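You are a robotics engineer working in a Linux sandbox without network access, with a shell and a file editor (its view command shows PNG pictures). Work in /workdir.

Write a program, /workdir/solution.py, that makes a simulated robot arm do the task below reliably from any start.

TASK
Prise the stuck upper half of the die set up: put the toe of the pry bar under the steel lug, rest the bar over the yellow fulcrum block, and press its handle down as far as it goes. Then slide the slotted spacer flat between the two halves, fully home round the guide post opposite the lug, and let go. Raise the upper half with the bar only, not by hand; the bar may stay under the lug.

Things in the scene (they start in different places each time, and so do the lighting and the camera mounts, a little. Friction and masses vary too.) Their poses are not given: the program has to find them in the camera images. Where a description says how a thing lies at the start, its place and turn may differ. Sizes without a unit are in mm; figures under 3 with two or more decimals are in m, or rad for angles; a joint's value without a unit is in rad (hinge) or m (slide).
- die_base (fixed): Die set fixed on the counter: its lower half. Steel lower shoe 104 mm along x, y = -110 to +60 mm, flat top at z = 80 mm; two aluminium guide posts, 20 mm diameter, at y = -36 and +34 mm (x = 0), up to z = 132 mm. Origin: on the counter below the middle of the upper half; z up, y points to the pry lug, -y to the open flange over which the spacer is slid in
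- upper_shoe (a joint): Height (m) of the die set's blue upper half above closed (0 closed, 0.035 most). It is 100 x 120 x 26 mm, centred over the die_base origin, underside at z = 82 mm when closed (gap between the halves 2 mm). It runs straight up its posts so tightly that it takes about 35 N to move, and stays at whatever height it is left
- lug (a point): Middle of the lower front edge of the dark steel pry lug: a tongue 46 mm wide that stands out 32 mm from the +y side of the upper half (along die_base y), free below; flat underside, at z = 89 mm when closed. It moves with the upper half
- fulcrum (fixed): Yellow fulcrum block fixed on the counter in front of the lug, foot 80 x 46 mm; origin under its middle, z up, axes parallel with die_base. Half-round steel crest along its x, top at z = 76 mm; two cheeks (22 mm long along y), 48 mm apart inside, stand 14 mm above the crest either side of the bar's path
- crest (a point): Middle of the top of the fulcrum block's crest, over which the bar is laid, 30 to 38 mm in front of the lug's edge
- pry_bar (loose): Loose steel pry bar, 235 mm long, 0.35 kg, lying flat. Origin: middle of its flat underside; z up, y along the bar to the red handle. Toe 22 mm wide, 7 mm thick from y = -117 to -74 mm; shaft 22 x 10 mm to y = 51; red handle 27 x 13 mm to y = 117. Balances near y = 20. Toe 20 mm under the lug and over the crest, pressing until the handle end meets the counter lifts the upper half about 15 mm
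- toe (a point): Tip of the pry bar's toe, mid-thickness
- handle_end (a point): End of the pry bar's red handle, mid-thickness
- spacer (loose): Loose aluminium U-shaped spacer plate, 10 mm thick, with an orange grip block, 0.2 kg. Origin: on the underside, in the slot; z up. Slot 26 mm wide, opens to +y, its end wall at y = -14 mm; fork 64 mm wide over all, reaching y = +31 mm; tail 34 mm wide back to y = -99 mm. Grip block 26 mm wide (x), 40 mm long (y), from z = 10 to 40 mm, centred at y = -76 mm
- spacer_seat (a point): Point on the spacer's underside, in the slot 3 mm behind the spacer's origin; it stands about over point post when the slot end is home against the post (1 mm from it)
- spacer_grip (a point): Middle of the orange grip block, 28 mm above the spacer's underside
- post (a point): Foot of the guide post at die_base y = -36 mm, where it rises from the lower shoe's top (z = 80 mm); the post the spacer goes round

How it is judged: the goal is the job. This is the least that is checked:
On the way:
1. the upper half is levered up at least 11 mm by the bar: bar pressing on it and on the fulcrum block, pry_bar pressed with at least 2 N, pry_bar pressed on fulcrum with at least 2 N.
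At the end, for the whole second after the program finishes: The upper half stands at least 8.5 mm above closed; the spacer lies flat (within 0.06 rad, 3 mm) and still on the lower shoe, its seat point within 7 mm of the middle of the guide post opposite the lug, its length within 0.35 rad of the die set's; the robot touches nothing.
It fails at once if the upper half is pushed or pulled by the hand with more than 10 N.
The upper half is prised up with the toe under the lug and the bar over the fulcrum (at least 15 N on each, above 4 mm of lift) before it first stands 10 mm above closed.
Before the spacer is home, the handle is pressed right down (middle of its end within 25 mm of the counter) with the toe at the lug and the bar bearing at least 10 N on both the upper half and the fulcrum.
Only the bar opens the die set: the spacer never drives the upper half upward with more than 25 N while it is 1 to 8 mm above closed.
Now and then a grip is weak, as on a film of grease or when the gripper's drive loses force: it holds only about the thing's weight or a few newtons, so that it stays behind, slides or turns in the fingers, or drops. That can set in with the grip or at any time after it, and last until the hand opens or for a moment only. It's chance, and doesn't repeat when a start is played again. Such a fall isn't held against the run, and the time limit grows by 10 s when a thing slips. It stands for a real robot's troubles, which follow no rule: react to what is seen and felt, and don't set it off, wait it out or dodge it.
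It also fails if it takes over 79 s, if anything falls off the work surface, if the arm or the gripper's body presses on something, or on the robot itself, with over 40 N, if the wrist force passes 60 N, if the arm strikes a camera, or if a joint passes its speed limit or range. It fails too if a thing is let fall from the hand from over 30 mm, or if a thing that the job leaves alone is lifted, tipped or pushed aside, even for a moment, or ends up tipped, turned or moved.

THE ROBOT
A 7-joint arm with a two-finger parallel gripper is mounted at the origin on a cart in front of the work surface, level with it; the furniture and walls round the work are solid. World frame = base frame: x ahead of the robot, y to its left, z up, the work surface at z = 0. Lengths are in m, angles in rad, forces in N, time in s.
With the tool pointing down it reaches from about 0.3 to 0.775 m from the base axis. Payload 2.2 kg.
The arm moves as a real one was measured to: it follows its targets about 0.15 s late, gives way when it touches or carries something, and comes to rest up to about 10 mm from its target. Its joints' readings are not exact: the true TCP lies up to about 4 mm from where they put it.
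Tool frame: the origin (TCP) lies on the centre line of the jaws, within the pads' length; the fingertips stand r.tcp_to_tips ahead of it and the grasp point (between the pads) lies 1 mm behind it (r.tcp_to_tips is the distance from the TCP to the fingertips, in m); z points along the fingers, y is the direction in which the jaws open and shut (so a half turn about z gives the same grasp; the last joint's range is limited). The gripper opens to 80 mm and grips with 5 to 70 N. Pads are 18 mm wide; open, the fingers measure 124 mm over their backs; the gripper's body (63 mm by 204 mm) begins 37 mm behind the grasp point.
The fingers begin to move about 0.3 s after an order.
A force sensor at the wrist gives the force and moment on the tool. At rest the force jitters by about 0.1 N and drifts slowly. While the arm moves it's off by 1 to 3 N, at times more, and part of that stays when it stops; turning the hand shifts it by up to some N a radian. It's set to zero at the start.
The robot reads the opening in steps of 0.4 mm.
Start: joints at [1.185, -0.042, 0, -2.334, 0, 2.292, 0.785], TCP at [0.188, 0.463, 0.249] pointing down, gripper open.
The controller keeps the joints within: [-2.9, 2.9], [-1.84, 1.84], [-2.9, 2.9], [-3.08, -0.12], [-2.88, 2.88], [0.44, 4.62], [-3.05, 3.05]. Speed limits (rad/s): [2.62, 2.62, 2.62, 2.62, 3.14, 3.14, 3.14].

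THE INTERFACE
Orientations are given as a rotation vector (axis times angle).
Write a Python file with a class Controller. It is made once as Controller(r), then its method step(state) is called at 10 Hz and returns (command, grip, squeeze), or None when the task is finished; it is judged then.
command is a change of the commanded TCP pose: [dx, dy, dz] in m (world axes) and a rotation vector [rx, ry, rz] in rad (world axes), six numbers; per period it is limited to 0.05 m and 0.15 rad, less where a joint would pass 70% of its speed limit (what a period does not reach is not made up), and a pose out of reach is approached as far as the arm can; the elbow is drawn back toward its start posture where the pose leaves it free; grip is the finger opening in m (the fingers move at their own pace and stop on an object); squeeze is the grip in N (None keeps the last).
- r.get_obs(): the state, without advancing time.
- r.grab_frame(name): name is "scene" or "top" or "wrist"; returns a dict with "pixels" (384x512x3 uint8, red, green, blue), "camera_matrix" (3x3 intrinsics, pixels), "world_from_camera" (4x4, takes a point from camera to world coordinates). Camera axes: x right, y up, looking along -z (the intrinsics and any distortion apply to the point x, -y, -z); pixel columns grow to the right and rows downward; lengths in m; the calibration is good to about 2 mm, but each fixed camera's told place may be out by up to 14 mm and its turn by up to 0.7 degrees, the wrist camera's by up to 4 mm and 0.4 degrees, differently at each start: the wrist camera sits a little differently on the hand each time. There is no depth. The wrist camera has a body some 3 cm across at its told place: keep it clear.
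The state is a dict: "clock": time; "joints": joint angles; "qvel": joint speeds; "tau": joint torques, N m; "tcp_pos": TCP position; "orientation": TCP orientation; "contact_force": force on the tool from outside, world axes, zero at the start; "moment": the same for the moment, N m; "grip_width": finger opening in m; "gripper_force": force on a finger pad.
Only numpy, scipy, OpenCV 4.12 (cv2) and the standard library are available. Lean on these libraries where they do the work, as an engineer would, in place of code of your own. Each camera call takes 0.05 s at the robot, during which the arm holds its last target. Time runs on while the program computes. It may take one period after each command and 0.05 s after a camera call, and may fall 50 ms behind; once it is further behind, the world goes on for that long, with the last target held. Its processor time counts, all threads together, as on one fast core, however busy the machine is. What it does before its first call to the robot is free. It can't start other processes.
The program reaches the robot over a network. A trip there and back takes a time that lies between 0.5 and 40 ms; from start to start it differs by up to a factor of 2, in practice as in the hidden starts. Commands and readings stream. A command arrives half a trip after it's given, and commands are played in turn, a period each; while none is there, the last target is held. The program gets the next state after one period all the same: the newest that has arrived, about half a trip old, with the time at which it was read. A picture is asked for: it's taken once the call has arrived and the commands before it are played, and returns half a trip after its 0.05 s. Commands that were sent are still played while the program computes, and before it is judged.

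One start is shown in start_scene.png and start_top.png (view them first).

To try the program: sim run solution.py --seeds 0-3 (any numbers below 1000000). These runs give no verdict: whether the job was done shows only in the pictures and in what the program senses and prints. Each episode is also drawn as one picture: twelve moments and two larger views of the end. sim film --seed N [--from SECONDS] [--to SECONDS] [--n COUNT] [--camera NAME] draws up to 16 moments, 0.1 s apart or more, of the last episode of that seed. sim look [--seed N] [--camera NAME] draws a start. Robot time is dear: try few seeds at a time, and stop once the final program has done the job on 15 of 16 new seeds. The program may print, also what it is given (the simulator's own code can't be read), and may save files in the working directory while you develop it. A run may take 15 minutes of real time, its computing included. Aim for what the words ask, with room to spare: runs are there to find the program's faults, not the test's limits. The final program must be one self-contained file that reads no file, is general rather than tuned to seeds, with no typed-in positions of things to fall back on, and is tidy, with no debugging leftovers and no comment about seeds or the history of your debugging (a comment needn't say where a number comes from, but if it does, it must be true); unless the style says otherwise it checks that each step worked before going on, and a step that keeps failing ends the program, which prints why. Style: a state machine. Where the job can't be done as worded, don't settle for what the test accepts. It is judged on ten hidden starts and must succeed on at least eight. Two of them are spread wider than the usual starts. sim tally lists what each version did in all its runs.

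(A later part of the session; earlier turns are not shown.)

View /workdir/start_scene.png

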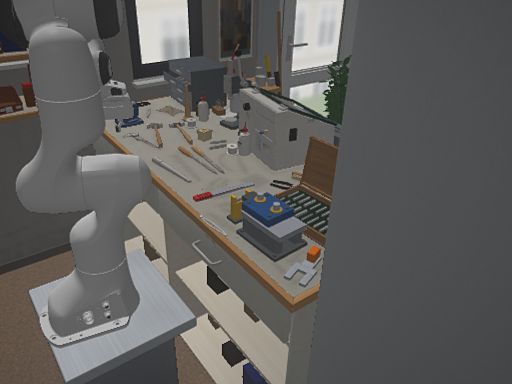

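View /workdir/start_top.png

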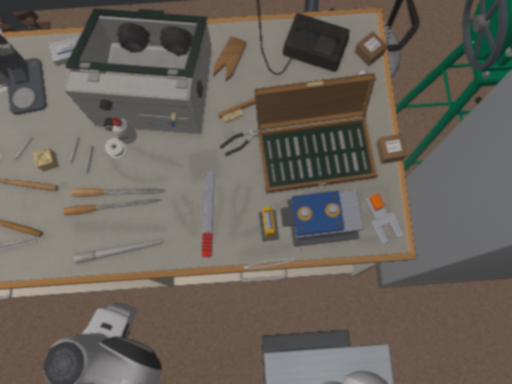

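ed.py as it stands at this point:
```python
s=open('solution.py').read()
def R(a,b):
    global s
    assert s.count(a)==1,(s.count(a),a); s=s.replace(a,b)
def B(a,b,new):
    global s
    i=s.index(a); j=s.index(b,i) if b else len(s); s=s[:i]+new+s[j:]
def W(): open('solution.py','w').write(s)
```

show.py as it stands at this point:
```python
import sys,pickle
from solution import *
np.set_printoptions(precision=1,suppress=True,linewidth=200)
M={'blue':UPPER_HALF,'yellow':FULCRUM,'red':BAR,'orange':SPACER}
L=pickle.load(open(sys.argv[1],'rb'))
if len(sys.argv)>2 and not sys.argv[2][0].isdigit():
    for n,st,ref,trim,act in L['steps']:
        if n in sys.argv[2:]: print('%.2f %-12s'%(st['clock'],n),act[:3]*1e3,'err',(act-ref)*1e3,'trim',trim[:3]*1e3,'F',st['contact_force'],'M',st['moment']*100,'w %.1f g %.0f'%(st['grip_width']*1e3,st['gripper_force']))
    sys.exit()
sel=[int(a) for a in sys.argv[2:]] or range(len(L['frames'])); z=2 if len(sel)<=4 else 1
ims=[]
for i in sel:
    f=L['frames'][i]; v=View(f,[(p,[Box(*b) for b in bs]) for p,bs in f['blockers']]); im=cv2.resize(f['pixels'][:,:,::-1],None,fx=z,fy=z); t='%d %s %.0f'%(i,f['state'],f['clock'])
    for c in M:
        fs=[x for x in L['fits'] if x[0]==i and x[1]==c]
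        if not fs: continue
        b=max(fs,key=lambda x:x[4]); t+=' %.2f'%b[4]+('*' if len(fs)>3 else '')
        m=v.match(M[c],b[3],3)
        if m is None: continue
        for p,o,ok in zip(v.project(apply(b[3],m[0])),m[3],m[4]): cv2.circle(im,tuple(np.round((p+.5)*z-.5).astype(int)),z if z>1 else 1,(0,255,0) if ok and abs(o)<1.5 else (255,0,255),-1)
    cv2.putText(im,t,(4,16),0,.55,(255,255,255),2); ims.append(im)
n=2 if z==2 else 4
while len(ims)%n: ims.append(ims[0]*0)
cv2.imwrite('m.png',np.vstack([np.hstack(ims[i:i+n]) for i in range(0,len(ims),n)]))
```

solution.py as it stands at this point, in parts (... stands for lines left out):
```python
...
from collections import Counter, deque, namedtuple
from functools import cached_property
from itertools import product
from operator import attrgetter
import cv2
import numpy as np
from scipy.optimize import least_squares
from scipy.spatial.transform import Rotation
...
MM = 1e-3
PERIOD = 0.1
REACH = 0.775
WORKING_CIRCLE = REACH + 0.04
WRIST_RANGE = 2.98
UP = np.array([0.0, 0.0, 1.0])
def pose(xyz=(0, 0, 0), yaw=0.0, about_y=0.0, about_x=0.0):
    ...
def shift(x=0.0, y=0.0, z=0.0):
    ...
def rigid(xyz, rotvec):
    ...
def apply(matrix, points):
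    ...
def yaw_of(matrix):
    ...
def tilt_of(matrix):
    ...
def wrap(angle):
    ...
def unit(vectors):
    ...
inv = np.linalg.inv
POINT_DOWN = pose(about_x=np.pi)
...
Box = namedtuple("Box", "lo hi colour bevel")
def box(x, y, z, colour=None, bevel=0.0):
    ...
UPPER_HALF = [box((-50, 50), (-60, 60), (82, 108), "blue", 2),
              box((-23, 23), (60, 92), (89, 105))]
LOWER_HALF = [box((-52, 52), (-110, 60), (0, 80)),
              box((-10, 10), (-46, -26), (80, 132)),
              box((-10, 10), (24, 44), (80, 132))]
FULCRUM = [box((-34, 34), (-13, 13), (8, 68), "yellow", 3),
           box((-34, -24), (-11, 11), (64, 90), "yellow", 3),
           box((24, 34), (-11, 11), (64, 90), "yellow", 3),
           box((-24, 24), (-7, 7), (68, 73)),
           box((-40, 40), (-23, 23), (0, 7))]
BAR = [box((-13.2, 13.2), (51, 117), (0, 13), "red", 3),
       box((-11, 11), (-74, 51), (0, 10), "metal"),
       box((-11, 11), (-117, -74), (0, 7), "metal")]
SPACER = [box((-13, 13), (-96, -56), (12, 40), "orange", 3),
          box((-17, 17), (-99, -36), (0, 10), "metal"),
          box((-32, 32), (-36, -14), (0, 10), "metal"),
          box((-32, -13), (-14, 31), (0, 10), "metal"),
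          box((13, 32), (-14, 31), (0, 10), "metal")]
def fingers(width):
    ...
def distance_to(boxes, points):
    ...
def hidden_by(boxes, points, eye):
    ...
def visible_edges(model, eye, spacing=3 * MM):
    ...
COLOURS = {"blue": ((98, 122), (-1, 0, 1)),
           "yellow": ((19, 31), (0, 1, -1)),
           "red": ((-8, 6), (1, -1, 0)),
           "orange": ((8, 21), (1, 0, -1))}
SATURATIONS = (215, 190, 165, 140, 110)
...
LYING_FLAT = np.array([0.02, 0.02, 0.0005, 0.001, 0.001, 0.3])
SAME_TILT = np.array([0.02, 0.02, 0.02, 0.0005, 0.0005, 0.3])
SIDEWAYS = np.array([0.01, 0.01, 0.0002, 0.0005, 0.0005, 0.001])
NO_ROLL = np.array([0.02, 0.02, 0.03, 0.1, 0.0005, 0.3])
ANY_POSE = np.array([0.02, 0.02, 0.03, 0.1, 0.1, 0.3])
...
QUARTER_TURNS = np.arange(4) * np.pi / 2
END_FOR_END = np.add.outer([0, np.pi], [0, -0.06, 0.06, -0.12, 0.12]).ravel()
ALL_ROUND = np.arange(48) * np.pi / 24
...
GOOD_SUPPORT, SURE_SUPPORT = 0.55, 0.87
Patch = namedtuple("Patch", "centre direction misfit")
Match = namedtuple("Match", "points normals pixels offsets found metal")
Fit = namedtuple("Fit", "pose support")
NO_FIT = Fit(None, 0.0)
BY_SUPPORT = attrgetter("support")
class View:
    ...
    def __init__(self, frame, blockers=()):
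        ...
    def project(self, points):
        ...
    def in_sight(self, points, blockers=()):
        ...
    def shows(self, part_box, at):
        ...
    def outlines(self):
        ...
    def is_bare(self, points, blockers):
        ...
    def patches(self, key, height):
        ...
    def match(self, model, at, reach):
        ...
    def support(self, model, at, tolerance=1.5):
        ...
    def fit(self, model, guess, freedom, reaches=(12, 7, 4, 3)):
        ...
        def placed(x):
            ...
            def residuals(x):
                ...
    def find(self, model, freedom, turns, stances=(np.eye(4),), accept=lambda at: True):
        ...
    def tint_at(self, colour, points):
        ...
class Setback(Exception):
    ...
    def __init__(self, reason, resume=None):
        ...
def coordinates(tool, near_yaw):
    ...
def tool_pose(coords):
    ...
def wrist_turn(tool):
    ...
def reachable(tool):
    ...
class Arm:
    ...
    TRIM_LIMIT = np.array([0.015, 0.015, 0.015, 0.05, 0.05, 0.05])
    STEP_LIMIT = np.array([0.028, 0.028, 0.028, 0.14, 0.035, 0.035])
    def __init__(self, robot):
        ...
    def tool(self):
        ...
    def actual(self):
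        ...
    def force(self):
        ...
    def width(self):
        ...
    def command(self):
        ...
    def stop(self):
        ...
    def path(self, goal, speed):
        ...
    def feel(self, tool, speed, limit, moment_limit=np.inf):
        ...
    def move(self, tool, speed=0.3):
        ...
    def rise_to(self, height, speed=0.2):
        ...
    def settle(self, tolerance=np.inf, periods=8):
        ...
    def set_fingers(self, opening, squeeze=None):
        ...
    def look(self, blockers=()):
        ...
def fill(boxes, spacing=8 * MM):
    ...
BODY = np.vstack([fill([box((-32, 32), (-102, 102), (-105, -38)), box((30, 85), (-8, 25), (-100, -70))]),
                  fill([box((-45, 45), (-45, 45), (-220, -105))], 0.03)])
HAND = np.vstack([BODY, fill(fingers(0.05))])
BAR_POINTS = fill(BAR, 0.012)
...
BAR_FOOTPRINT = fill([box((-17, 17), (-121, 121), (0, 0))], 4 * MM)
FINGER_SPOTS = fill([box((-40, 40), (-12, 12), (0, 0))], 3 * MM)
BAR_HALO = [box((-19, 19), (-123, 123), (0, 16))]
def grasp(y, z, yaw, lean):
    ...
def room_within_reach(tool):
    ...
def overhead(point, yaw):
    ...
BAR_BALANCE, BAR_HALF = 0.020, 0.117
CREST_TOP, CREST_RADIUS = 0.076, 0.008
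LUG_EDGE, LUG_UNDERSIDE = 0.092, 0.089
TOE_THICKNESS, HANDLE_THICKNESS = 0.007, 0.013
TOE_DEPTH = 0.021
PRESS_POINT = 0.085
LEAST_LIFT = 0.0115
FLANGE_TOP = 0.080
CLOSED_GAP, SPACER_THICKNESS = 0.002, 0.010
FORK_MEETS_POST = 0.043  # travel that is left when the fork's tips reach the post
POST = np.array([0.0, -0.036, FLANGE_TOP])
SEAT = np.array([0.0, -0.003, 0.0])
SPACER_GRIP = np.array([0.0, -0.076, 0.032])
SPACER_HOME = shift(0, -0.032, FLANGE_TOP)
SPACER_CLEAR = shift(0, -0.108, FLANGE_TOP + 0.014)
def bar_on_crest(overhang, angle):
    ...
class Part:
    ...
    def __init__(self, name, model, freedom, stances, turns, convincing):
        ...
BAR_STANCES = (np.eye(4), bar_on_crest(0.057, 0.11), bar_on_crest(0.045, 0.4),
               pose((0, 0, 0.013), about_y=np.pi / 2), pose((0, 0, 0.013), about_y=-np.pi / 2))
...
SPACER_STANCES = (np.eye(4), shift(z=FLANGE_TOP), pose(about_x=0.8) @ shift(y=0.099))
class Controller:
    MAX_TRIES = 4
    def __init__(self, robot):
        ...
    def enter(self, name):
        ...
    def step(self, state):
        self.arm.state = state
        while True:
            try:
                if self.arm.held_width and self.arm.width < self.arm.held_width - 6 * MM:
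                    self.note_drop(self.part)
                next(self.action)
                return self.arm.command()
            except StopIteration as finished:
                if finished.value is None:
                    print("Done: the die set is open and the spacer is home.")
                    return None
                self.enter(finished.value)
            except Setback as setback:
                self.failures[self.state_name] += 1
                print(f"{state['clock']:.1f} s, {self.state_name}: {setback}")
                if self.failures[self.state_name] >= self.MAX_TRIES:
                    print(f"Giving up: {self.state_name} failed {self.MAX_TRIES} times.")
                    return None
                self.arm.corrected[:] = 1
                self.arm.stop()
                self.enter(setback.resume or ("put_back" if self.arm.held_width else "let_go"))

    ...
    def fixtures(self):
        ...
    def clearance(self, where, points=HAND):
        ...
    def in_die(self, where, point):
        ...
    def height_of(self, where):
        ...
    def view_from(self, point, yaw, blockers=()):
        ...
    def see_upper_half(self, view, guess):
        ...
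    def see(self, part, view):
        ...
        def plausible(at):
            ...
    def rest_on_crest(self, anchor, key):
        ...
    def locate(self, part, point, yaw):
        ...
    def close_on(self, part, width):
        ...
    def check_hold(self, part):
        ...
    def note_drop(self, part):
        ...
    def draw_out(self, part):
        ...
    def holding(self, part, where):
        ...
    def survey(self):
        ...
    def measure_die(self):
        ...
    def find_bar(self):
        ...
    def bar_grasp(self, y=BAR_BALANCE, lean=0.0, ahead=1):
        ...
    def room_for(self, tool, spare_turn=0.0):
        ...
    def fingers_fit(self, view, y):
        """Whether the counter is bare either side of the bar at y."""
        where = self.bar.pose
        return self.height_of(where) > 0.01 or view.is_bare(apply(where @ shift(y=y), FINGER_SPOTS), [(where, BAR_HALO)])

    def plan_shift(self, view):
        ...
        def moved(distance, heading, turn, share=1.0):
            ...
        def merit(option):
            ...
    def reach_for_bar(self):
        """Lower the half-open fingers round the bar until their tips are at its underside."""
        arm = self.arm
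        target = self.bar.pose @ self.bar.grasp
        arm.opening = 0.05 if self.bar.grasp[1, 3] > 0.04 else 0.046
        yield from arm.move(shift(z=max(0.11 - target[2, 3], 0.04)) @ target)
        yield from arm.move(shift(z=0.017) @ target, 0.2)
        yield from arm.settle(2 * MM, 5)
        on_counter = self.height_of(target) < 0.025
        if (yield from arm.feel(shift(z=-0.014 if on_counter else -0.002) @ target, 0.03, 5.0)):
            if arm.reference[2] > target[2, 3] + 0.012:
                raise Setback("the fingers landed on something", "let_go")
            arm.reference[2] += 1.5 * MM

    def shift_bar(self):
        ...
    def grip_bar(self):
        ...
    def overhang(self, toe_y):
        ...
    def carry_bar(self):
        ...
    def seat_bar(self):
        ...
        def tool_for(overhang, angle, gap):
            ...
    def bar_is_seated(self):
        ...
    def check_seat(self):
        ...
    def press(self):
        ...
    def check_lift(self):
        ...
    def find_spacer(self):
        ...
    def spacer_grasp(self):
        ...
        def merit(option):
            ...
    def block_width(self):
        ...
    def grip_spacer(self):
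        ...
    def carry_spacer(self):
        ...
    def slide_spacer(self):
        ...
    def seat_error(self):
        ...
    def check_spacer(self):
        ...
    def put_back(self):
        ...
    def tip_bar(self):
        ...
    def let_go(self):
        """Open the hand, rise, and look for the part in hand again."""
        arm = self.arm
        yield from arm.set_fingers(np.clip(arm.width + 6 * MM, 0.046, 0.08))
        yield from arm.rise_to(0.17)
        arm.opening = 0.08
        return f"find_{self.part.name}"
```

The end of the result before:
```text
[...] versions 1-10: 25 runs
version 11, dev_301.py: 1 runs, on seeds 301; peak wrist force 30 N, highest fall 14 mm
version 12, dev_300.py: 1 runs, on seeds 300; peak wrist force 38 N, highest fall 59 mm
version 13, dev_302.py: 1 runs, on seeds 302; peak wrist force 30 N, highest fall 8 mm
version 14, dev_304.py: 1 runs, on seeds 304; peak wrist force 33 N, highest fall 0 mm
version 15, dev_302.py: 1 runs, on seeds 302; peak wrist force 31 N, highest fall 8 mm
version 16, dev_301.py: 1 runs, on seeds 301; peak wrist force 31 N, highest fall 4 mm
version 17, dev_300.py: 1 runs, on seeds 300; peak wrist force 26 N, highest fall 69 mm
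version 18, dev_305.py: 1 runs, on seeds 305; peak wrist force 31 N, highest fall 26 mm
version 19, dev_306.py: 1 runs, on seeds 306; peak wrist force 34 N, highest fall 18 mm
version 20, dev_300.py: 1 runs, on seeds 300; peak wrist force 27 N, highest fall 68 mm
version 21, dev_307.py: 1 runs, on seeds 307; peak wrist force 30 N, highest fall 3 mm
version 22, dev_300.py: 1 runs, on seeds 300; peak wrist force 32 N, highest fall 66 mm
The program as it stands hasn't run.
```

```bash
cd /workdir && python3 - <<'E'
from ed import *
R('''shift(z=0.017) @ target, 0.2)''','''shift(z=0.015) @ target, 0.17)''')
R('''@ target, 0.03, 5.0)):''','''@ target, 0.018, 5.0)):''')
R('''print("Done: the die set is open and the spacer is home.")''','''print(f"Done at {state['clock']:.1f} s: the upper half is up {self.lift / MM:.1f} mm "
                          f"and the spacer's seat is {self.seat_error() / MM:.1f} mm from the post.")''')
R('''Open the hand, rise, and look for the part in hand again.''','''Open the hand, rise, and look for the part again.''')
R('''        where = self.bar.pose
        return self.height_of(where) > 0.01 or view.is_bare(apply(where @ shift(y=y), FINGER_SPOTS), [(where, BAR_HALO)])''','''        where = self.bar.pose
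        spots = apply(where @ shift(y=y), FINGER_SPOTS)
        return self.height_of(where) > 0.01 or view.is_bare(spots, [(where, BAR_HALO)])''')
W()
E
awk 'length>120' solution.py; python3 -m pyflakes solution.py; python3 - <<'E'
import ast,re
s=open('/workdir/solution.py').read(); t=ast.parse(s)
names=set()
for n in ast.walk(t):
    if isinstance(n,(ast.FunctionDef,ast.ClassDef)): names.add(n.name)
    if isinstance(n,ast.Name) and isinstance(n.ctx,ast.Store): names.add(n.id)
    if isinstance(n,ast.Attribute) and isinstance(n.ctx,ast.Store): names.add(n.attr)
    if isinstance(n,ast.alias): names.add(n.name)
print([n for n in names if len(re.findall(r'\b'+re.escape(n)+r'\b',s))<2])
E
cp solution.py keep.py; time sim run solution.py --seeds 400-403
```

```text
['Controller', 'numpy']
seed 400: ran (46.65 s, 0.2 s of it while the program computed)
  peaks (forces smoothed over 0.04 s; joint_speed as a share of its limit): {'wrist_N': 31.63, 'joint_speed': 0.55}
  printed:
    Done at 45.2 s: the upper half is up 20.8 mm and the spacer's seat is 0.6 mm from the post.
seed 401: ran (45.79 s, 0.28 s of it while the program computed)
  peaks (forces smoothed over 0.04 s; joint_speed as a share of its limit): {'wrist_N': 32.78, 'joint_speed': 0.55}
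  printed:
    Done at 44.4 s: the upper half is up 23.4 mm and the spacer's seat is 1.3 mm from the post.
seed 402: ran (45.5 s, 0.33 s of it while the program computed)
  peaks (forces smoothed over 0.04 s; joint_speed as a share of its limit): {'wrist_N': 28.48, 'joint_speed': 0.57}
  printed:
    Done at 44.1 s: the upper half is up 19.9 mm and the spacer's seat is 0.6 mm from the post.
seed 403: ran (54.81 s, 0.41 s of it while the program computed)
  peaks (forces smoothed over 0.04 s; joint_speed as a share of its limit): {'wrist_N': 31.19, 'joint_speed': 0.53}
  printed:
    35.2 s, carry_spacer: the spacer slipped out of the fingers
    Done at 53.4 s: the upper half is up 23.4 mm and the spacer's seat is 0.8 mm from the post.
seed 400 drawn, picture: /workdir/pics/film_41_400.png
seed 401 drawn, picture: /workdir/pics/film_41_401.png
seed 402 drawn, picture: /workdir/pics/film_41_402.png
seed 403 drawn, picture: /workdir/pics/film_41_403.png
4 run

real	0m51.449s
user	0m0.038s
sys	0m0.006s
```

View /workdir/pics/film_41_403.png

View /workdir/pics/film_41_400.png

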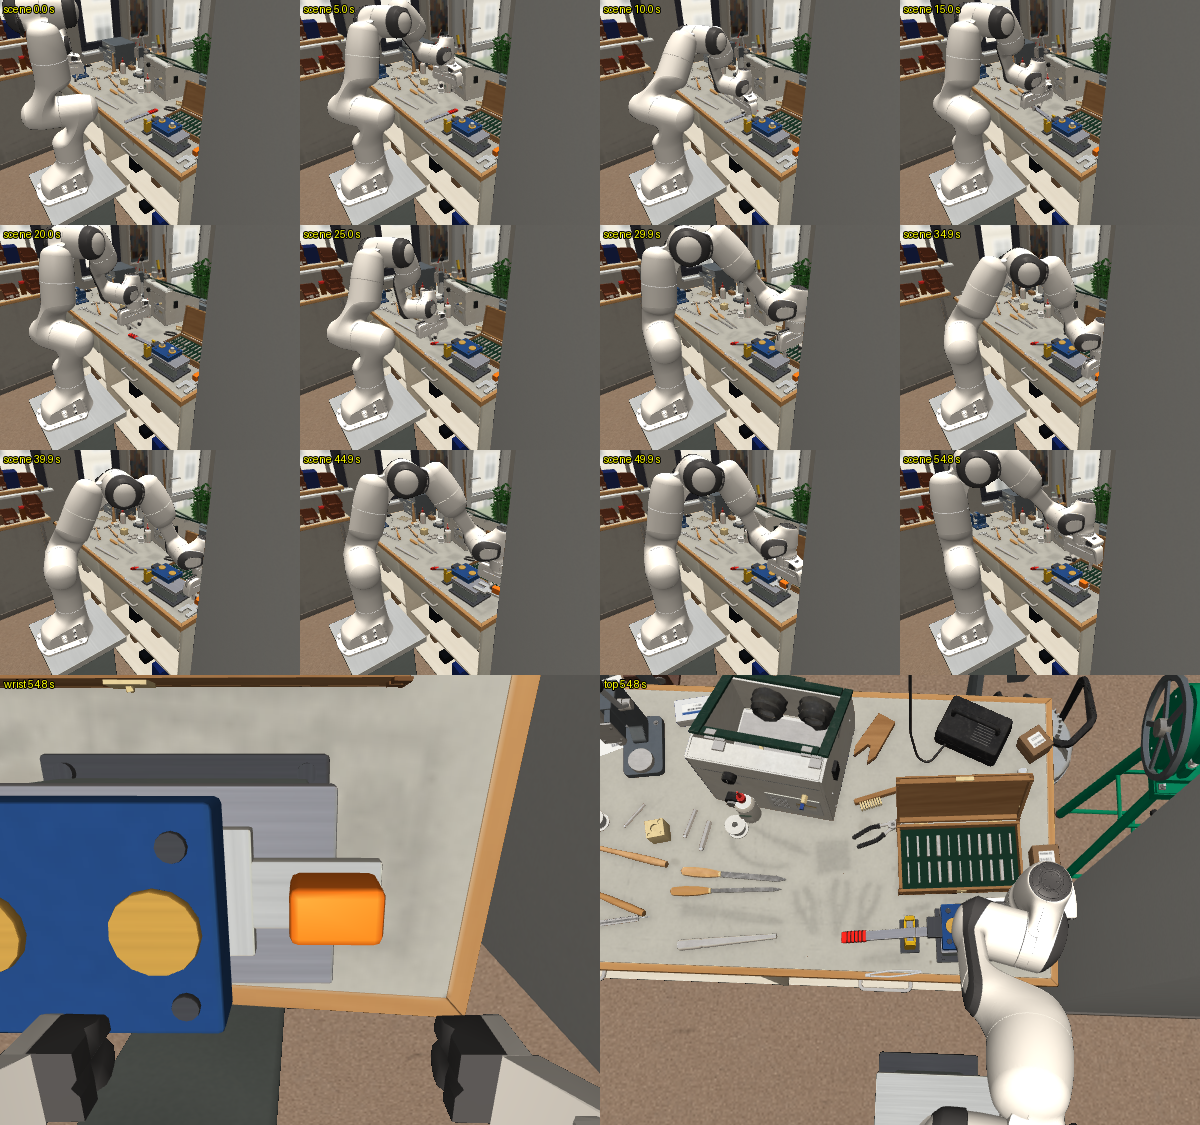

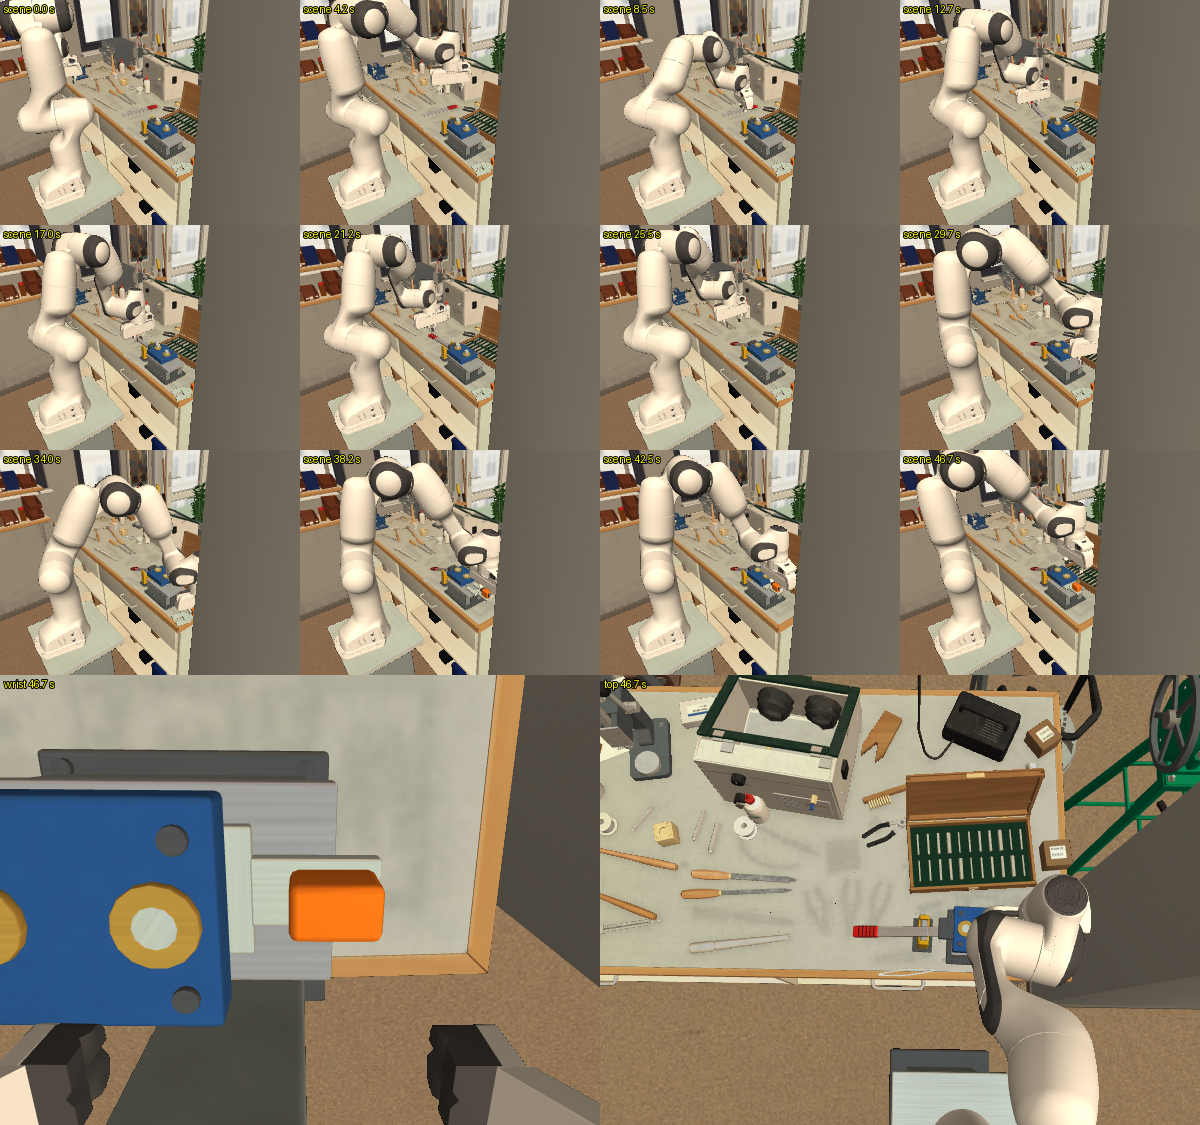

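```bash
cd /workdir && sim run solution.py --seeds 404-407 | grep -v drawn; sim run solution.py --seeds 408-411 | grep -v drawn
```

```text
seed 404: ran (55.42 s, 1.12 s of it while the program computed)
  peaks (forces smoothed over 0.04 s; joint_speed as a share of its limit): {'wrist_N': 30.32, 'joint_speed': 0.56}
  printed:
    Done at 54.0 s: the upper half is up 21.2 mm and the spacer's seat is 0.8 mm from the post.
seed 405: ran (47.22 s, 1.24 s of it while the program computed)
  peaks (forces smoothed over 0.04 s; joint_speed as a share of its limit): {'wrist_N': 26.16, 'joint_speed': 0.54}
  printed:
    Done at 45.8 s: the upper half is up 22.0 mm and the spacer's seat is 0.6 mm from the post.
seed 406: ran (46.93 s, 0.18 s of it while the program computed)
  peaks (forces smoothed over 0.04 s; joint_speed as a share of its limit): {'wrist_N': 33.81, 'joint_speed': 0.5}
  printed:
    Done at 45.5 s: the upper half is up 22.6 mm and the spacer's seat is 0.9 mm from the post.
seed 407: ran (59.2 s, 1.55 s of it while the program computed)
  peaks (forces smoothed over 0.04 s; joint_speed as a share of its limit): {'wrist_N': 45.81, 'joint_speed': 0.51}
  printed:
    12.2 s, carry_bar: the bar slipped out of the fingers
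    Done at 57.8 s: the upper half is up 21.0 mm and the spacer's seat is 1.5 mm from the post.
4 run
seed 408: ran (47.24 s, 0.5 s of it while the program computed)
  peaks (forces smoothed over 0.04 s; joint_speed as a share of its limit): {'wrist_N': 31.97, 'joint_speed': 0.54}
  printed:
    Done at 45.9 s: the upper half is up 22.8 mm and the spacer's seat is 0.8 mm from the post.
seed 409: ran (46.59 s, 0.33 s of it while the program computed)
  peaks (forces smoothed over 0.04 s; joint_speed as a share of its limit): {'wrist_N': 26.29, 'joint_speed': 0.52}
  printed:
    Done at 45.2 s: the upper half is up 20.6 mm and the spacer's seat is 1.0 mm from the post.
seed 410: ran (46.7 s, 0.19 s of it while the program computed)
  peaks (forces smoothed over 0.04 s; joint_speed as a share of its limit): {'wrist_N': 26.41, 'joint_speed': 0.58}
  printed:
    Done at 45.3 s: the upper half is up 24.2 mm and the spacer's seat is 0.4 mm from the post.
seed 411: ran (46.2 s, 0.45 s of it while the program computed)
  peaks (forces smoothed over 0.04 s; joint_speed as a share of its limit): {'wrist_N': 25.09, 'joint_speed': 0.56}
  printed:
    Done at 44.8 s: the upper half is up 20.9 mm and the spacer's seat is 0.4 mm from the post.
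4 run
```

```bash
cd /workdir && sim film --seed 407 --from 8 --to 23 --n 16 --camera wrist; ls -t pics | head -3
```

View /workdir/pics/film_42_407.png

```text
picture: /workdir/pics/part_2_407.png
part_2_407.png
film_49_411.png
film_49_410.png
```

```text
The path /workdir/pics/film_42_407.png does not exist. Please provide a valid path.
```

View /workdir/pics/part_2_407.png

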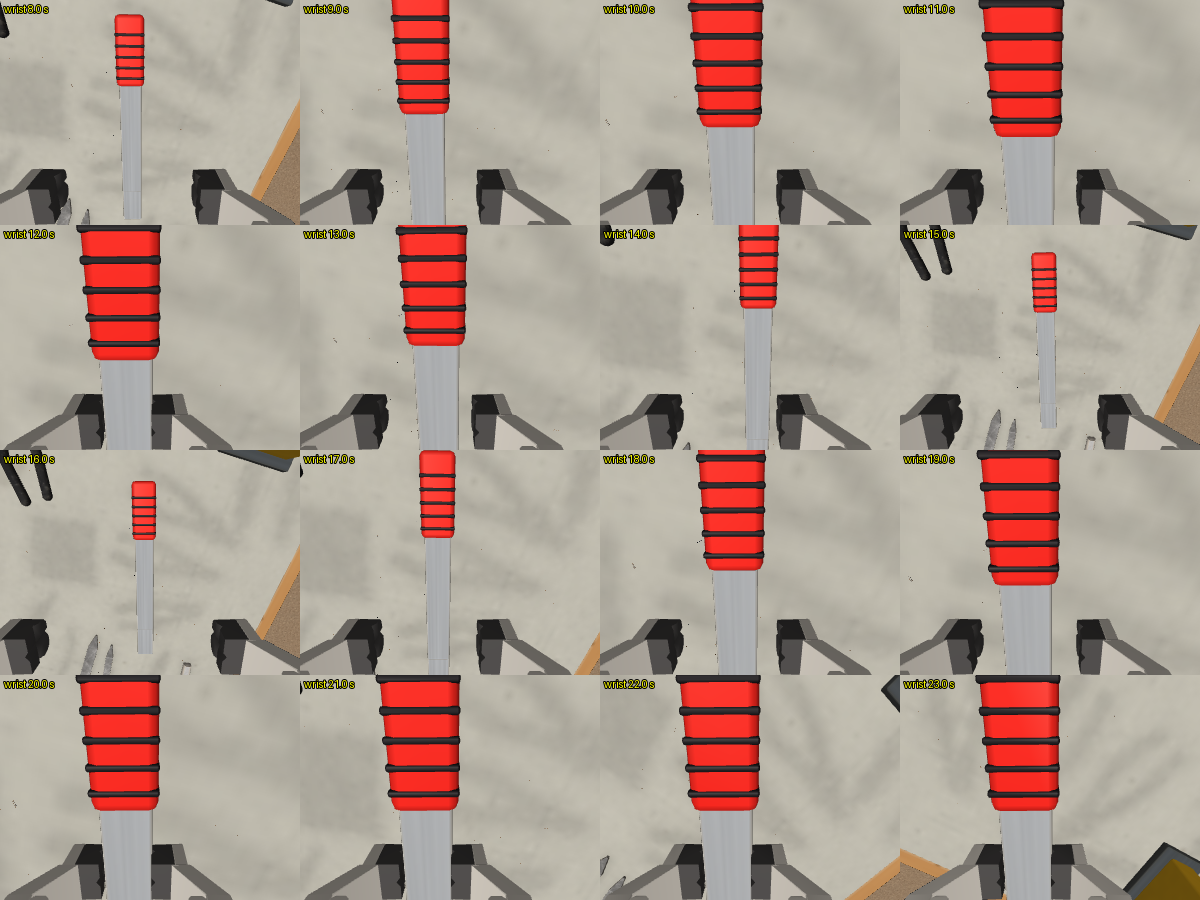

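```bash
cd /workdir && f=$(ls d/r*148580.pkl); python3 show.py $f carry_bar let_go | head -24; f=$(ls d/r*334806.pkl); echo; python3 show.py $f grip_bar let_go | awk '$1>24 && $1<32' | cut -c1-190 | tail -45; cat inject.py
```

```text
9.77 carry_bar    [544.2 232.2  10.7] err [ 1.   1.  -2.4  4.1 -2.   1.7] trim [ 5.3  1.2 -2.2] F [ 0.6 -0.4  0.1] M [ 7.5  8.6 -3.6] w 21.5 g 65
9.95 carry_bar    [544.2 232.2  10.7] err [ 1.   1.  -9.   4.1 -2.   1.7] trim [ 5.   0.9 -2. ] F [ 0.5 -0.3  0.3] M [16.1 12.3 -3.5] w 21.5 g 65
10.05 carry_bar    [544.2 232.2  10.7] err [  1.    1.  -22.2   4.2  -2.    1.7] trim [ 4.8  0.6 -1.8] F [ 0.3  0.  -0.1] M [18.4 13.8 -3.2] w 21.5 g 65
10.15 carry_bar    [544.3 232.2  10.8] err [  1.1   1.  -40.2   4.3  -2.3   1.6] trim [ 4.5  0.4 -1.3] F [ 1.  -0.5 -2.8] M [ 8.4  4.6 -3. ] w 21.5 g 65
10.25 carry_bar    [545.7 232.1  12.8] err [  2.4   0.9 -58.    4.4  -5.8   2.1] trim [ 4.5  0.4 -1.3] F [-0.  -1.2 -4.4] M [-0.7 11.8 -0.1] w 21.5 g 26
10.35 carry_bar    [550.8 233.3  23.5] err [  7.6   2.1 -65.4   4.4 -20.9   5.9] trim [ 4.5  0.4 -1.3] F [ 0.8 -1.  -0.9] M [ 2.2  4.6 -1.5] w 16.6 g 0
10.45 let_go       [556.5 235.7  44.4] err [0. 0. 0. 0. 0. 0.] trim [ 4.5  0.4 -1.3] F [ 1.4  0.6 -0.2] M [ 4.1 -0.3 -1.7] w 2.3 g 0
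10.55 let_go       [558.6 237.3  68.5] err [ 2.2  1.6 24.1  1.  -2.6  3. ] trim [ 3.9 -0.1 -3.4] F [2.9 0.2 1.8] M [ 4.2 -0.5 -2. ] w 0.4 g 0
10.65 let_go       [557.6 236.9  80.9] err [ 1.1  1.2 36.4  0.7 -4.5  4.8] trim [ 3.5 -0.4 -5.5] F [ 1.1 -1.5  5.5] M [ 12.6 -14.3  -1. ] w 0.4 g 0
10.75 let_go       [552.4 233.5  63.8] err [-4.1 -2.2 19.4 -0.5  9.5 -0.2] trim [ 4.7  0.2 -7.6] F [-0.3 -1.6  0.1] M [-0.4  9.6 -1.8] w 0.4 g 0
10.85 let_go       [549.1 230.8  40.5] err [-7.3 -4.9 -3.9 -0.2 14.9 -4.9] trim [ 6.7  1.6 -6.5] F [ 1.5 -3.  -2.7] M [-2.8 11.3 -1.8] w 3.8 g 0
10.95 let_go       [551.2 231.5  29.8] err [ -5.3  -4.2 -14.7   1.7   9.1  -5.5] trim [ 8.2  2.7 -4.4] F [ 0.  -1.3 -1.9] M [-0.8  9.7 -2. ] w 12.9 g 0
11.05 let_go       [557.5 235.3  32.1] err [  1.   -0.4 -12.3   3.3  -4.4  -1.4] trim [ 7.9  2.9 -2.3] F [ 0.2 -0.4 -1.4] M [-0.9 12.7 -2.2] w 22.7 g 0
11.15 let_go       [564.9 239.7  38.6] err [  8.4   4.   -5.8   4.5 -21.1   4.1] trim [ 5.8  1.7 -0.7] F [1.4 0.3 0.8] M [ 6.1  0.3 -2.1] w 32.9 g 0
11.25 let_go       [567.4 241.2  42. ] err [ 11.    5.5  -2.4   4.9 -27.9   6.3] trim [3.7 0.2 0. ] F [ 0.8 -0.3  0.5] M [ 4.3  3.9 -1.7] w 42.7 g 0
11.35 let_go       [566.7 240.3  42.3] err [ 10.2   4.6  -2.1   3.9 -26.    5.9] trim [ 1.6 -1.1  0.6] F [ 1.2 -0.6  0.9] M [ 4.2  3.6 -1.3] w 45.7 g 0
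11.45 let_go       [563.3 237.5  41. ] err [  6.9   1.8  -4.9   1.9 -16.2   3.5] trim [-0.3 -1.6  1.6] F [ 0.5 -0.9  0.6] M [ 0.5  7.4 -2.7] w 46.1 g 0
11.55 let_go       [560.6 235.   40.1] err [  4.1  -0.7 -11.8  -0.1  -7.6   1.5] trim [-1.4 -1.4  2.8] F [ 1.1 -1.1  0.2] M [-0.1  7.7 -2.8] w 46.1 g 0
11.65 let_go       [559.  234.4  40.9] err [  2.5  -1.3 -23.   -0.2  -3.1   0.8] trim [-2.1 -1.   3.8] F [ 1.  -1.1 -0. ] M [-1.3  6.2 -2.4] w 46.1 g 0
11.75 let_go       [558.5 236.   44.6] err [  2.    0.3 -35.7   1.6  -3.5   2.7] trim [-2.7 -1.1  4.1] F [ 1.4 -0.2 -0.4] M [ 0.5  8.3 -1.6] w 46.1 g 0
11.85 let_go       [559.4 238.2  52.8] err [  3.    2.5 -45.4   3.5  -6.4   5.5] trim [-2.7 -1.1  4.1] F [ 1.3 -0.5 -0.7] M [ 2.8  8.2 -1.3] w 46.1 g 0
11.95 let_go       [560.9 239.4  65.9] err [  4.4   3.7 -50.3   4.   -8.3   7.4] trim [-2.7 -1.1  4.1] F [ 1.9 -1.7 -0.2] M [ 1.2  4.4 -1.5] w 46.1 g 0
12.05 let_go       [561.9 240.1  82.9] err [  5.4   4.4 -51.3   4.3  -9.1   9. ] trim [-2.7 -1.1  4.1] F [ 2.1 -0.  -0.8] M [ 1.2  6.4 -1.6] w 46.1 g 0
12.15 let_go       [562.6 240.4 102. ] err [  6.1   4.7 -48.6   4.4 -10.   10.7] trim [-2.7 -1.1  4.1] F [ 1.5  0.3 -1.4] M [ 0.9  5.4 -1.6] w 46.1 g 0

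26.42 grip_bar     [496.1 335.1 165.9] err [   1.3    1.6    9.9  -47.5 -121.2    9.4] trim [-0.6 -2.3  2.1] F [0.8 0.9 0.9] M [27.1  2.4 -0.3] w 46.1 g 0
26.52 grip_bar     [493.3 334.3 162.8] err [   1.     1.5    9.9  -47.2 -123.    10. ] trim [-0.6 -2.3  2.1] F [ 0.8 -0.3  0.4] M [30.3  1.6  0.2] w 46.1 g 0
26.62 grip_bar     [490.9 333.4 159.8] err [   1.2    1.2   10.   -47.3 -124.5   10.6] trim [-0.6 -2.3  2.1] F [ 0.7 -0.8 -0.7] M [35.   1.3 -0.5] w 46.1 g 0
26.72 grip_bar     [488.4 332.6 156.7] err [   1.2    1.1    9.9  -47.2 -125.8   11.4] trim [-0.6 -2.3  2.1] F [ 0.4 -0.1  0.9] M [39.7  2.5 -0.4] w 46.1 g 0
26.82 grip_bar     [485.8 332.  153.4] err [   1.1    1.2    9.7  -47.  -126.7   12.1] trim [-0.6 -2.3  2.1] F [-0.1 -0.3  0.1] M [44.1  3.2 -1. ] w 46.1 g 0
26.92 grip_bar     [483.1 331.4 150.1] err [   0.9    1.2    9.4  -46.6 -127.4   12.9] trim [-0.6 -2.3  2.1] F [-0.3 -0.2  0.6] M [49.5  4.8 -0.6] w 46.1 g 0
27.02 grip_bar     [480.5 330.7 146.8] err [   0.8    1.2    9.2  -46.4 -128.1   13.6] trim [-0.6 -2.3  2.1] F [ 0.3 -0.1 -0.6] M [53.5  6.3 -0.6] w 46.1 g 0
27.12 grip_bar     [478.  330.  143.6] err [   0.8    1.2    9.   -46.2 -128.9   14.3] trim [-0.6 -2.3  2.1] F [-1.1 -0.4 -0.1] M [57.8  6.8 -0.8] w 46.1 g 0
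27.22 grip_bar     [475.5 329.2 140.4] err [   0.8    1.1    8.9  -46.  -129.7   15.1] trim [-0.6 -2.3  2.1] F [0.5 0.1 0.3] M [62.5  8.4 -0.2] w 46.1 g 0
27.32 grip_bar     [472.9 328.5 137.1] err [   0.7    1.     8.7  -45.6 -130.5   15.8] trim [-0.6 -2.3  2.1] F [ 0.7 -0.1  0.1] M [66.7 10.7 -0.8] w 46.1 g 0
27.42 grip_bar     [470.3 327.7 133.9] err [   0.6    1.     8.6  -45.3 -131.3   16.7] trim [-0.6 -2.3  2.1] F [ 0.2  0.4 -0. ] M [70.7 13.4 -1.7] w 46.1 g 0
27.52 grip_bar     [467.7 327.  130.7] err [   0.6    0.9    8.4  -45.  -132.1   17.5] trim [-0.6 -2.3  2.1] F [-0.2  0.9 -1. ] M [74.5 14.  -0.8] w 46.1 g 0
27.62 grip_bar     [465.2 326.2 127.4] err [   0.5    0.8    8.2  -44.7 -132.9   18.3] trim [-0.6 -2.3  2.1] F [1.1 1.4 0.2] M [79.  17.  -1.4] w 46.1 g 0
27.72 grip_bar     [462.6 325.4 124.2] err [   0.5    0.7    8.   -44.3 -133.6   19.2] trim [-0.6 -2.3  2.1] F [0.4 0.3 0.2] M [82.1 18.5 -1.3] w 46.1 g 0
27.82 grip_bar     [460.1 324.6 120.9] err [   0.2    0.5    7.6  -42.6 -131.5   20.1] trim [-0.6 -2.3  2.1] F [ 0.1  0.1 -0. ] M [85.9 21.1 -1.2] w 46.1 g 0
27.92 grip_bar     [457.5 323.8 117.7] err [  -0.6    0.1    6.4  -36.9 -121.    21. ] trim [-0.6 -2.3  2.1] F [-0.5  0.7  0.8] M [88.8 23.9 -2.3] w 46.1 g 0
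28.02 grip_bar     [455.1 323.  114.5] err [ -2.3  -0.4   4.3 -26.5 -99.8  21.8] trim [ 1.5 -1.8  2.7] F [-0.3  0.7  0.3] M [92.1 25.8 -1.7] w 46.1 g 0
28.12 grip_bar     [452.9 322.5 111.7] err [ -4.2  -0.9   1.7 -14.  -73.5  22.1] trim [ 3.6 -1.3  3.3] F [-0.5 -0.1  0.1] M [96.5 30.3 -3.2] w 46.1 g 0
28.22 grip_bar     [453.6 322.2 110.7] err [ -3.5  -1.2   2.2  -5.  -46.2  16.2] trim [ 5.  -0.9  3.6] F [-1.1  0.6 -0.2] M [98.5 36.  -6.9] w 46.1 g 0
28.32 grip_bar     [457.4 322.7 111.6] err [  0.2  -0.7   9.4  -2.2 -23.7   4.8] trim [ 5.  -0.6  3.3] F [-0.4  0.5 -0.1] M [99.1 32.1 -0.8] w 46.1 g 0
28.42 grip_bar     [460.  323.1 111.8] err [  2.9  -0.3  22.2  -1.8 -10.9  -1.4] trim [ 4.2 -0.5  2.8] F [ 0.1  1.3 -0.1] M [97.8 30.4  0.3] w 46.1 g 0
28.52 grip_bar     [459.8 323.1 109.1] err [ 2.7 -0.3 36.7 -0.8 -3.8 -1. ] trim [ 3.5 -0.5  2.7] F [0.3 0.6 0.8] M [97.2 29.9  1.2] w 46.1 g 0
28.62 grip_bar     [456.9 322.1 101.9] err [-0.2 -1.3 48.3  2.2  5.7  5.6] trim [ 3.5 -0.5  2.7] F [-0.   0.9  1.7] M [98.2 31.8 -0.4] w 46.1 g 0
28.72 grip_bar     [453.2 319.9  89.9] err [-4.  -3.5 55.1  5.4 19.6 15.5] trim [ 3.5 -0.5  2.7] F [0.3 1.7 0.3] M [96.4 34.  -5.9] w 46.1 g 0
28.82 grip_bar     [451.5 318.9  73.4] err [-5.7 -4.5 57.4  7.8 25.8 19.2] trim [ 3.5 -0.5  2.7] F [-0.2 -0.6  1. ] M [101.7  35.1  -4.9] w 46.1 g 0
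28.92 grip_bar     [452.1 318.1  54.6] err [-5.  -5.3 57.4  9.2 28.9 18.8] trim [ 3.5 -0.5  2.7] F [-0.2  0.4  0. ] M [103.7  33.2  -2.2] w 46.1 g 0
29.02 grip_bar     [452.9 317.4  35.4] err [-4.2 -6.  57.  10.6 32.2 17.8] trim [ 3.5 -0.5  2.7] F [-0.6  0.5 -1.1] M [103.5  35.4  -3.2] w 46.1 g 0
29.12 let_go       [453.5 317.6  27.4] err [0. 0. 0. 0. 0. 0.] trim [ 3.5 -0.5  2.7] F [-7.7 -4.6 27.2] M [-305.6  -69.2 -155.4] w 45.7 g 21
29.22 let_go       [454.8 318.3  26.7] err [  1.3   0.7  -0.7 -25.2   5.  -23.7] trim [ 3.1 -0.7  2.9] F [-12.   -3.3  41. ] M [-469.9 -122.4 -207.4] w 45.7 g 29
29.32 let_go       [454.8 318.1  28. ] err [  1.3   0.5   0.6 -34.1  13.  -31.8] trim [ 2.8 -0.8  2.9] F [-4.3  0.5  7.1] M [  9.2  29.3 -59.9] w 45.7 g 9
29.42 let_go       [455.6 317.7  29.4] err [  2.1   0.1   2.  -32.   18.2 -33. ] trim [ 2.2 -0.8  2.3] F [-1.   0.9  1.9] M [ 92.8  39.7 -15.5] w 46.1 g 2
29.52 let_go       [456.  317.5  29.9] err [  2.5  -0.1   2.5 -21.6  19.7 -25.8] trim [ 1.5 -0.8  1.6] F [-2.   0.8  3.9] M [ 59.   32.1 -28.5] w 49.5 g 2
29.62 let_go       [456.1 317.4  30.1] err [  2.6  -0.2   2.7 -14.6  19.9 -19.6] trim [ 0.7 -0.8  0.9] F [-0.7  0.9  3.4] M [ 65.5  23.3 -16.4] w 51.4 g 1
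29.72 let_go       [455.7 317.3  29.9] err [  2.2  -0.3   1.   -9.7  18.1 -12.7] trim [ 0.1 -0.7  0.2] F [-1.   0.7  4.1] M [ 53.3  16.9 -17.1] w 51.8 g 2
29.82 let_go       [455.2 317.2  29.7] err [ 1.7 -0.4 -5.1 -7.4 15.8 -7.1] trim [-0.4 -0.6 -0.5] F [-0.8  0.9  4.6] M [ 50.2   7.9 -11.7] w 51.8 g 2
29.92 let_go       [454.9 317.1  29.7] err [  1.4  -0.5 -17.1  -6.4  14.3  -3.8] trim [-0.8 -0.4 -1.1] F [-0.4  1.1  4.2] M [55.7  7.1 -8.3] w 51.8 g 2
30.02 let_go       [454.9 317.2  30.1] err [  1.4  -0.4 -32.9  -4.4  13.9  -1.3] trim [-1.1 -0.3 -1.5] F [-0.2  0.4  1.4] M [85.6 24.1 -6.1] w 51.8 g 1
30.12 let_go       [455.9 317.9  32.7] err [  2.3   0.3 -48.2  -0.2  11.9   0.6] trim [-1.1 -0.3 -1.5] F [-0.7  0.4  0.1] M [110.3  40.5  -7.5] w 51.8 g 0
30.22 let_go       [458.6 320.5  41.2] err [  5.1   2.9 -57.6   0.9   5.3  -5.8] trim [-1.1 -0.3 -1.5] F [ 0.2 -0.3 -0.9] M [116.3  37.3  -0.5] w 51.8 g 0
30.32 let_go       [461.2 322.4  57.8] err [  7.7   4.8 -58.7  -1.9   2.7 -12.5] trim [-1.1 -0.3 -1.5] F [ 0.4  1.5 -1.5] M [111.1  35.8  -0.1] w 51.8 g 0
30.42 let_go       [462.3 323.3  79. ] err [  8.8   5.7 -55.4  -5.6   2.7 -15.7] trim [-1.1 -0.3 -1.5] F [ 1.1 -0.1  1.1] M [104.4  32.4   0. ] w 51.8 g 0
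30.52 let_go       [461.8 323.7  99.5] err [  8.3   6.1 -51.2  -7.4   0.9 -16.2] trim [-1.1 -0.3 -1.5] F [1.  1.9 1.9] M [102.8  34.2  -0.7] w 51.8 g 0
30.62 let_go       [460.8 323.4 118. ] err [  7.3   5.8 -44.6  -7.9  -0.9 -15. ] trim [-1.1 -0.3 -1.5] F [-1.3  1.3  0.8] M [104.3  34.9  -1.8] w 51.8 g 0
30.72 let_go       [460. 323. 135.] err [  6.5   5.4 -33.5  -8.3  -2.4 -13.3] trim [-1.1 -0.3 -1.5] F [-1.3  1.3  0.7] M [103.5  34.2  -2.1] w 51.8 g 0
30.82 let_go       [459.4 322.7 150.1] err [  5.9   5.1 -19.9  -8.4  -4.6 -12. ] trim [-1.1 -0.3 -1.5] F [0.9 1.6 1.7] M [101.   33.3  -1.9] w 51.8 g 0
import sys,subprocess
# name, state, seconds into the state, kind
def make(tag,state,t,kind):
    src=open('solution.py').read()+open('devtail.py').read()+f'''
_B2=Controller
class Controller(_B2):
    n=0; left=None; weak=False
    def step(s,st):
        out=super().step(st)
        if out is None: return None
        if s.state_name=={state!r}: s.n+=1
        if s.left is None and s.n>={int(t*10)}: s.left=5; s.w=st['grip_width']; s.weak={kind=='weak'}; print('%.1f INJECT {kind}'%st['clock'])
        if s.weak:
            if out[1]>0.01: s.weak=False; s.left=0
            return out[0],out[1],5.0
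        if s.left: s.left-=1; return out[0],s.w+0.006,out[2]
        return out
'''
    open(f'dev_{tag}.py','w').write(src); return f'dev_{tag}.py'
P=[]
for a in sys.argv[1:]:
    seed,state,t,kind=a.split(':'); P.append((a,subprocess.Popen(['sim','run',make(seed,state,float(t),kind),'--seeds',seed],stdout=subprocess.PIPE,stderr=subprocess.STDOUT,text=True)))
for a,p in P: print('=====',a); print('\n'.join(l[:160] for l in p.communicate()[0].splitlines() if 'plan->seen' not in l))
```

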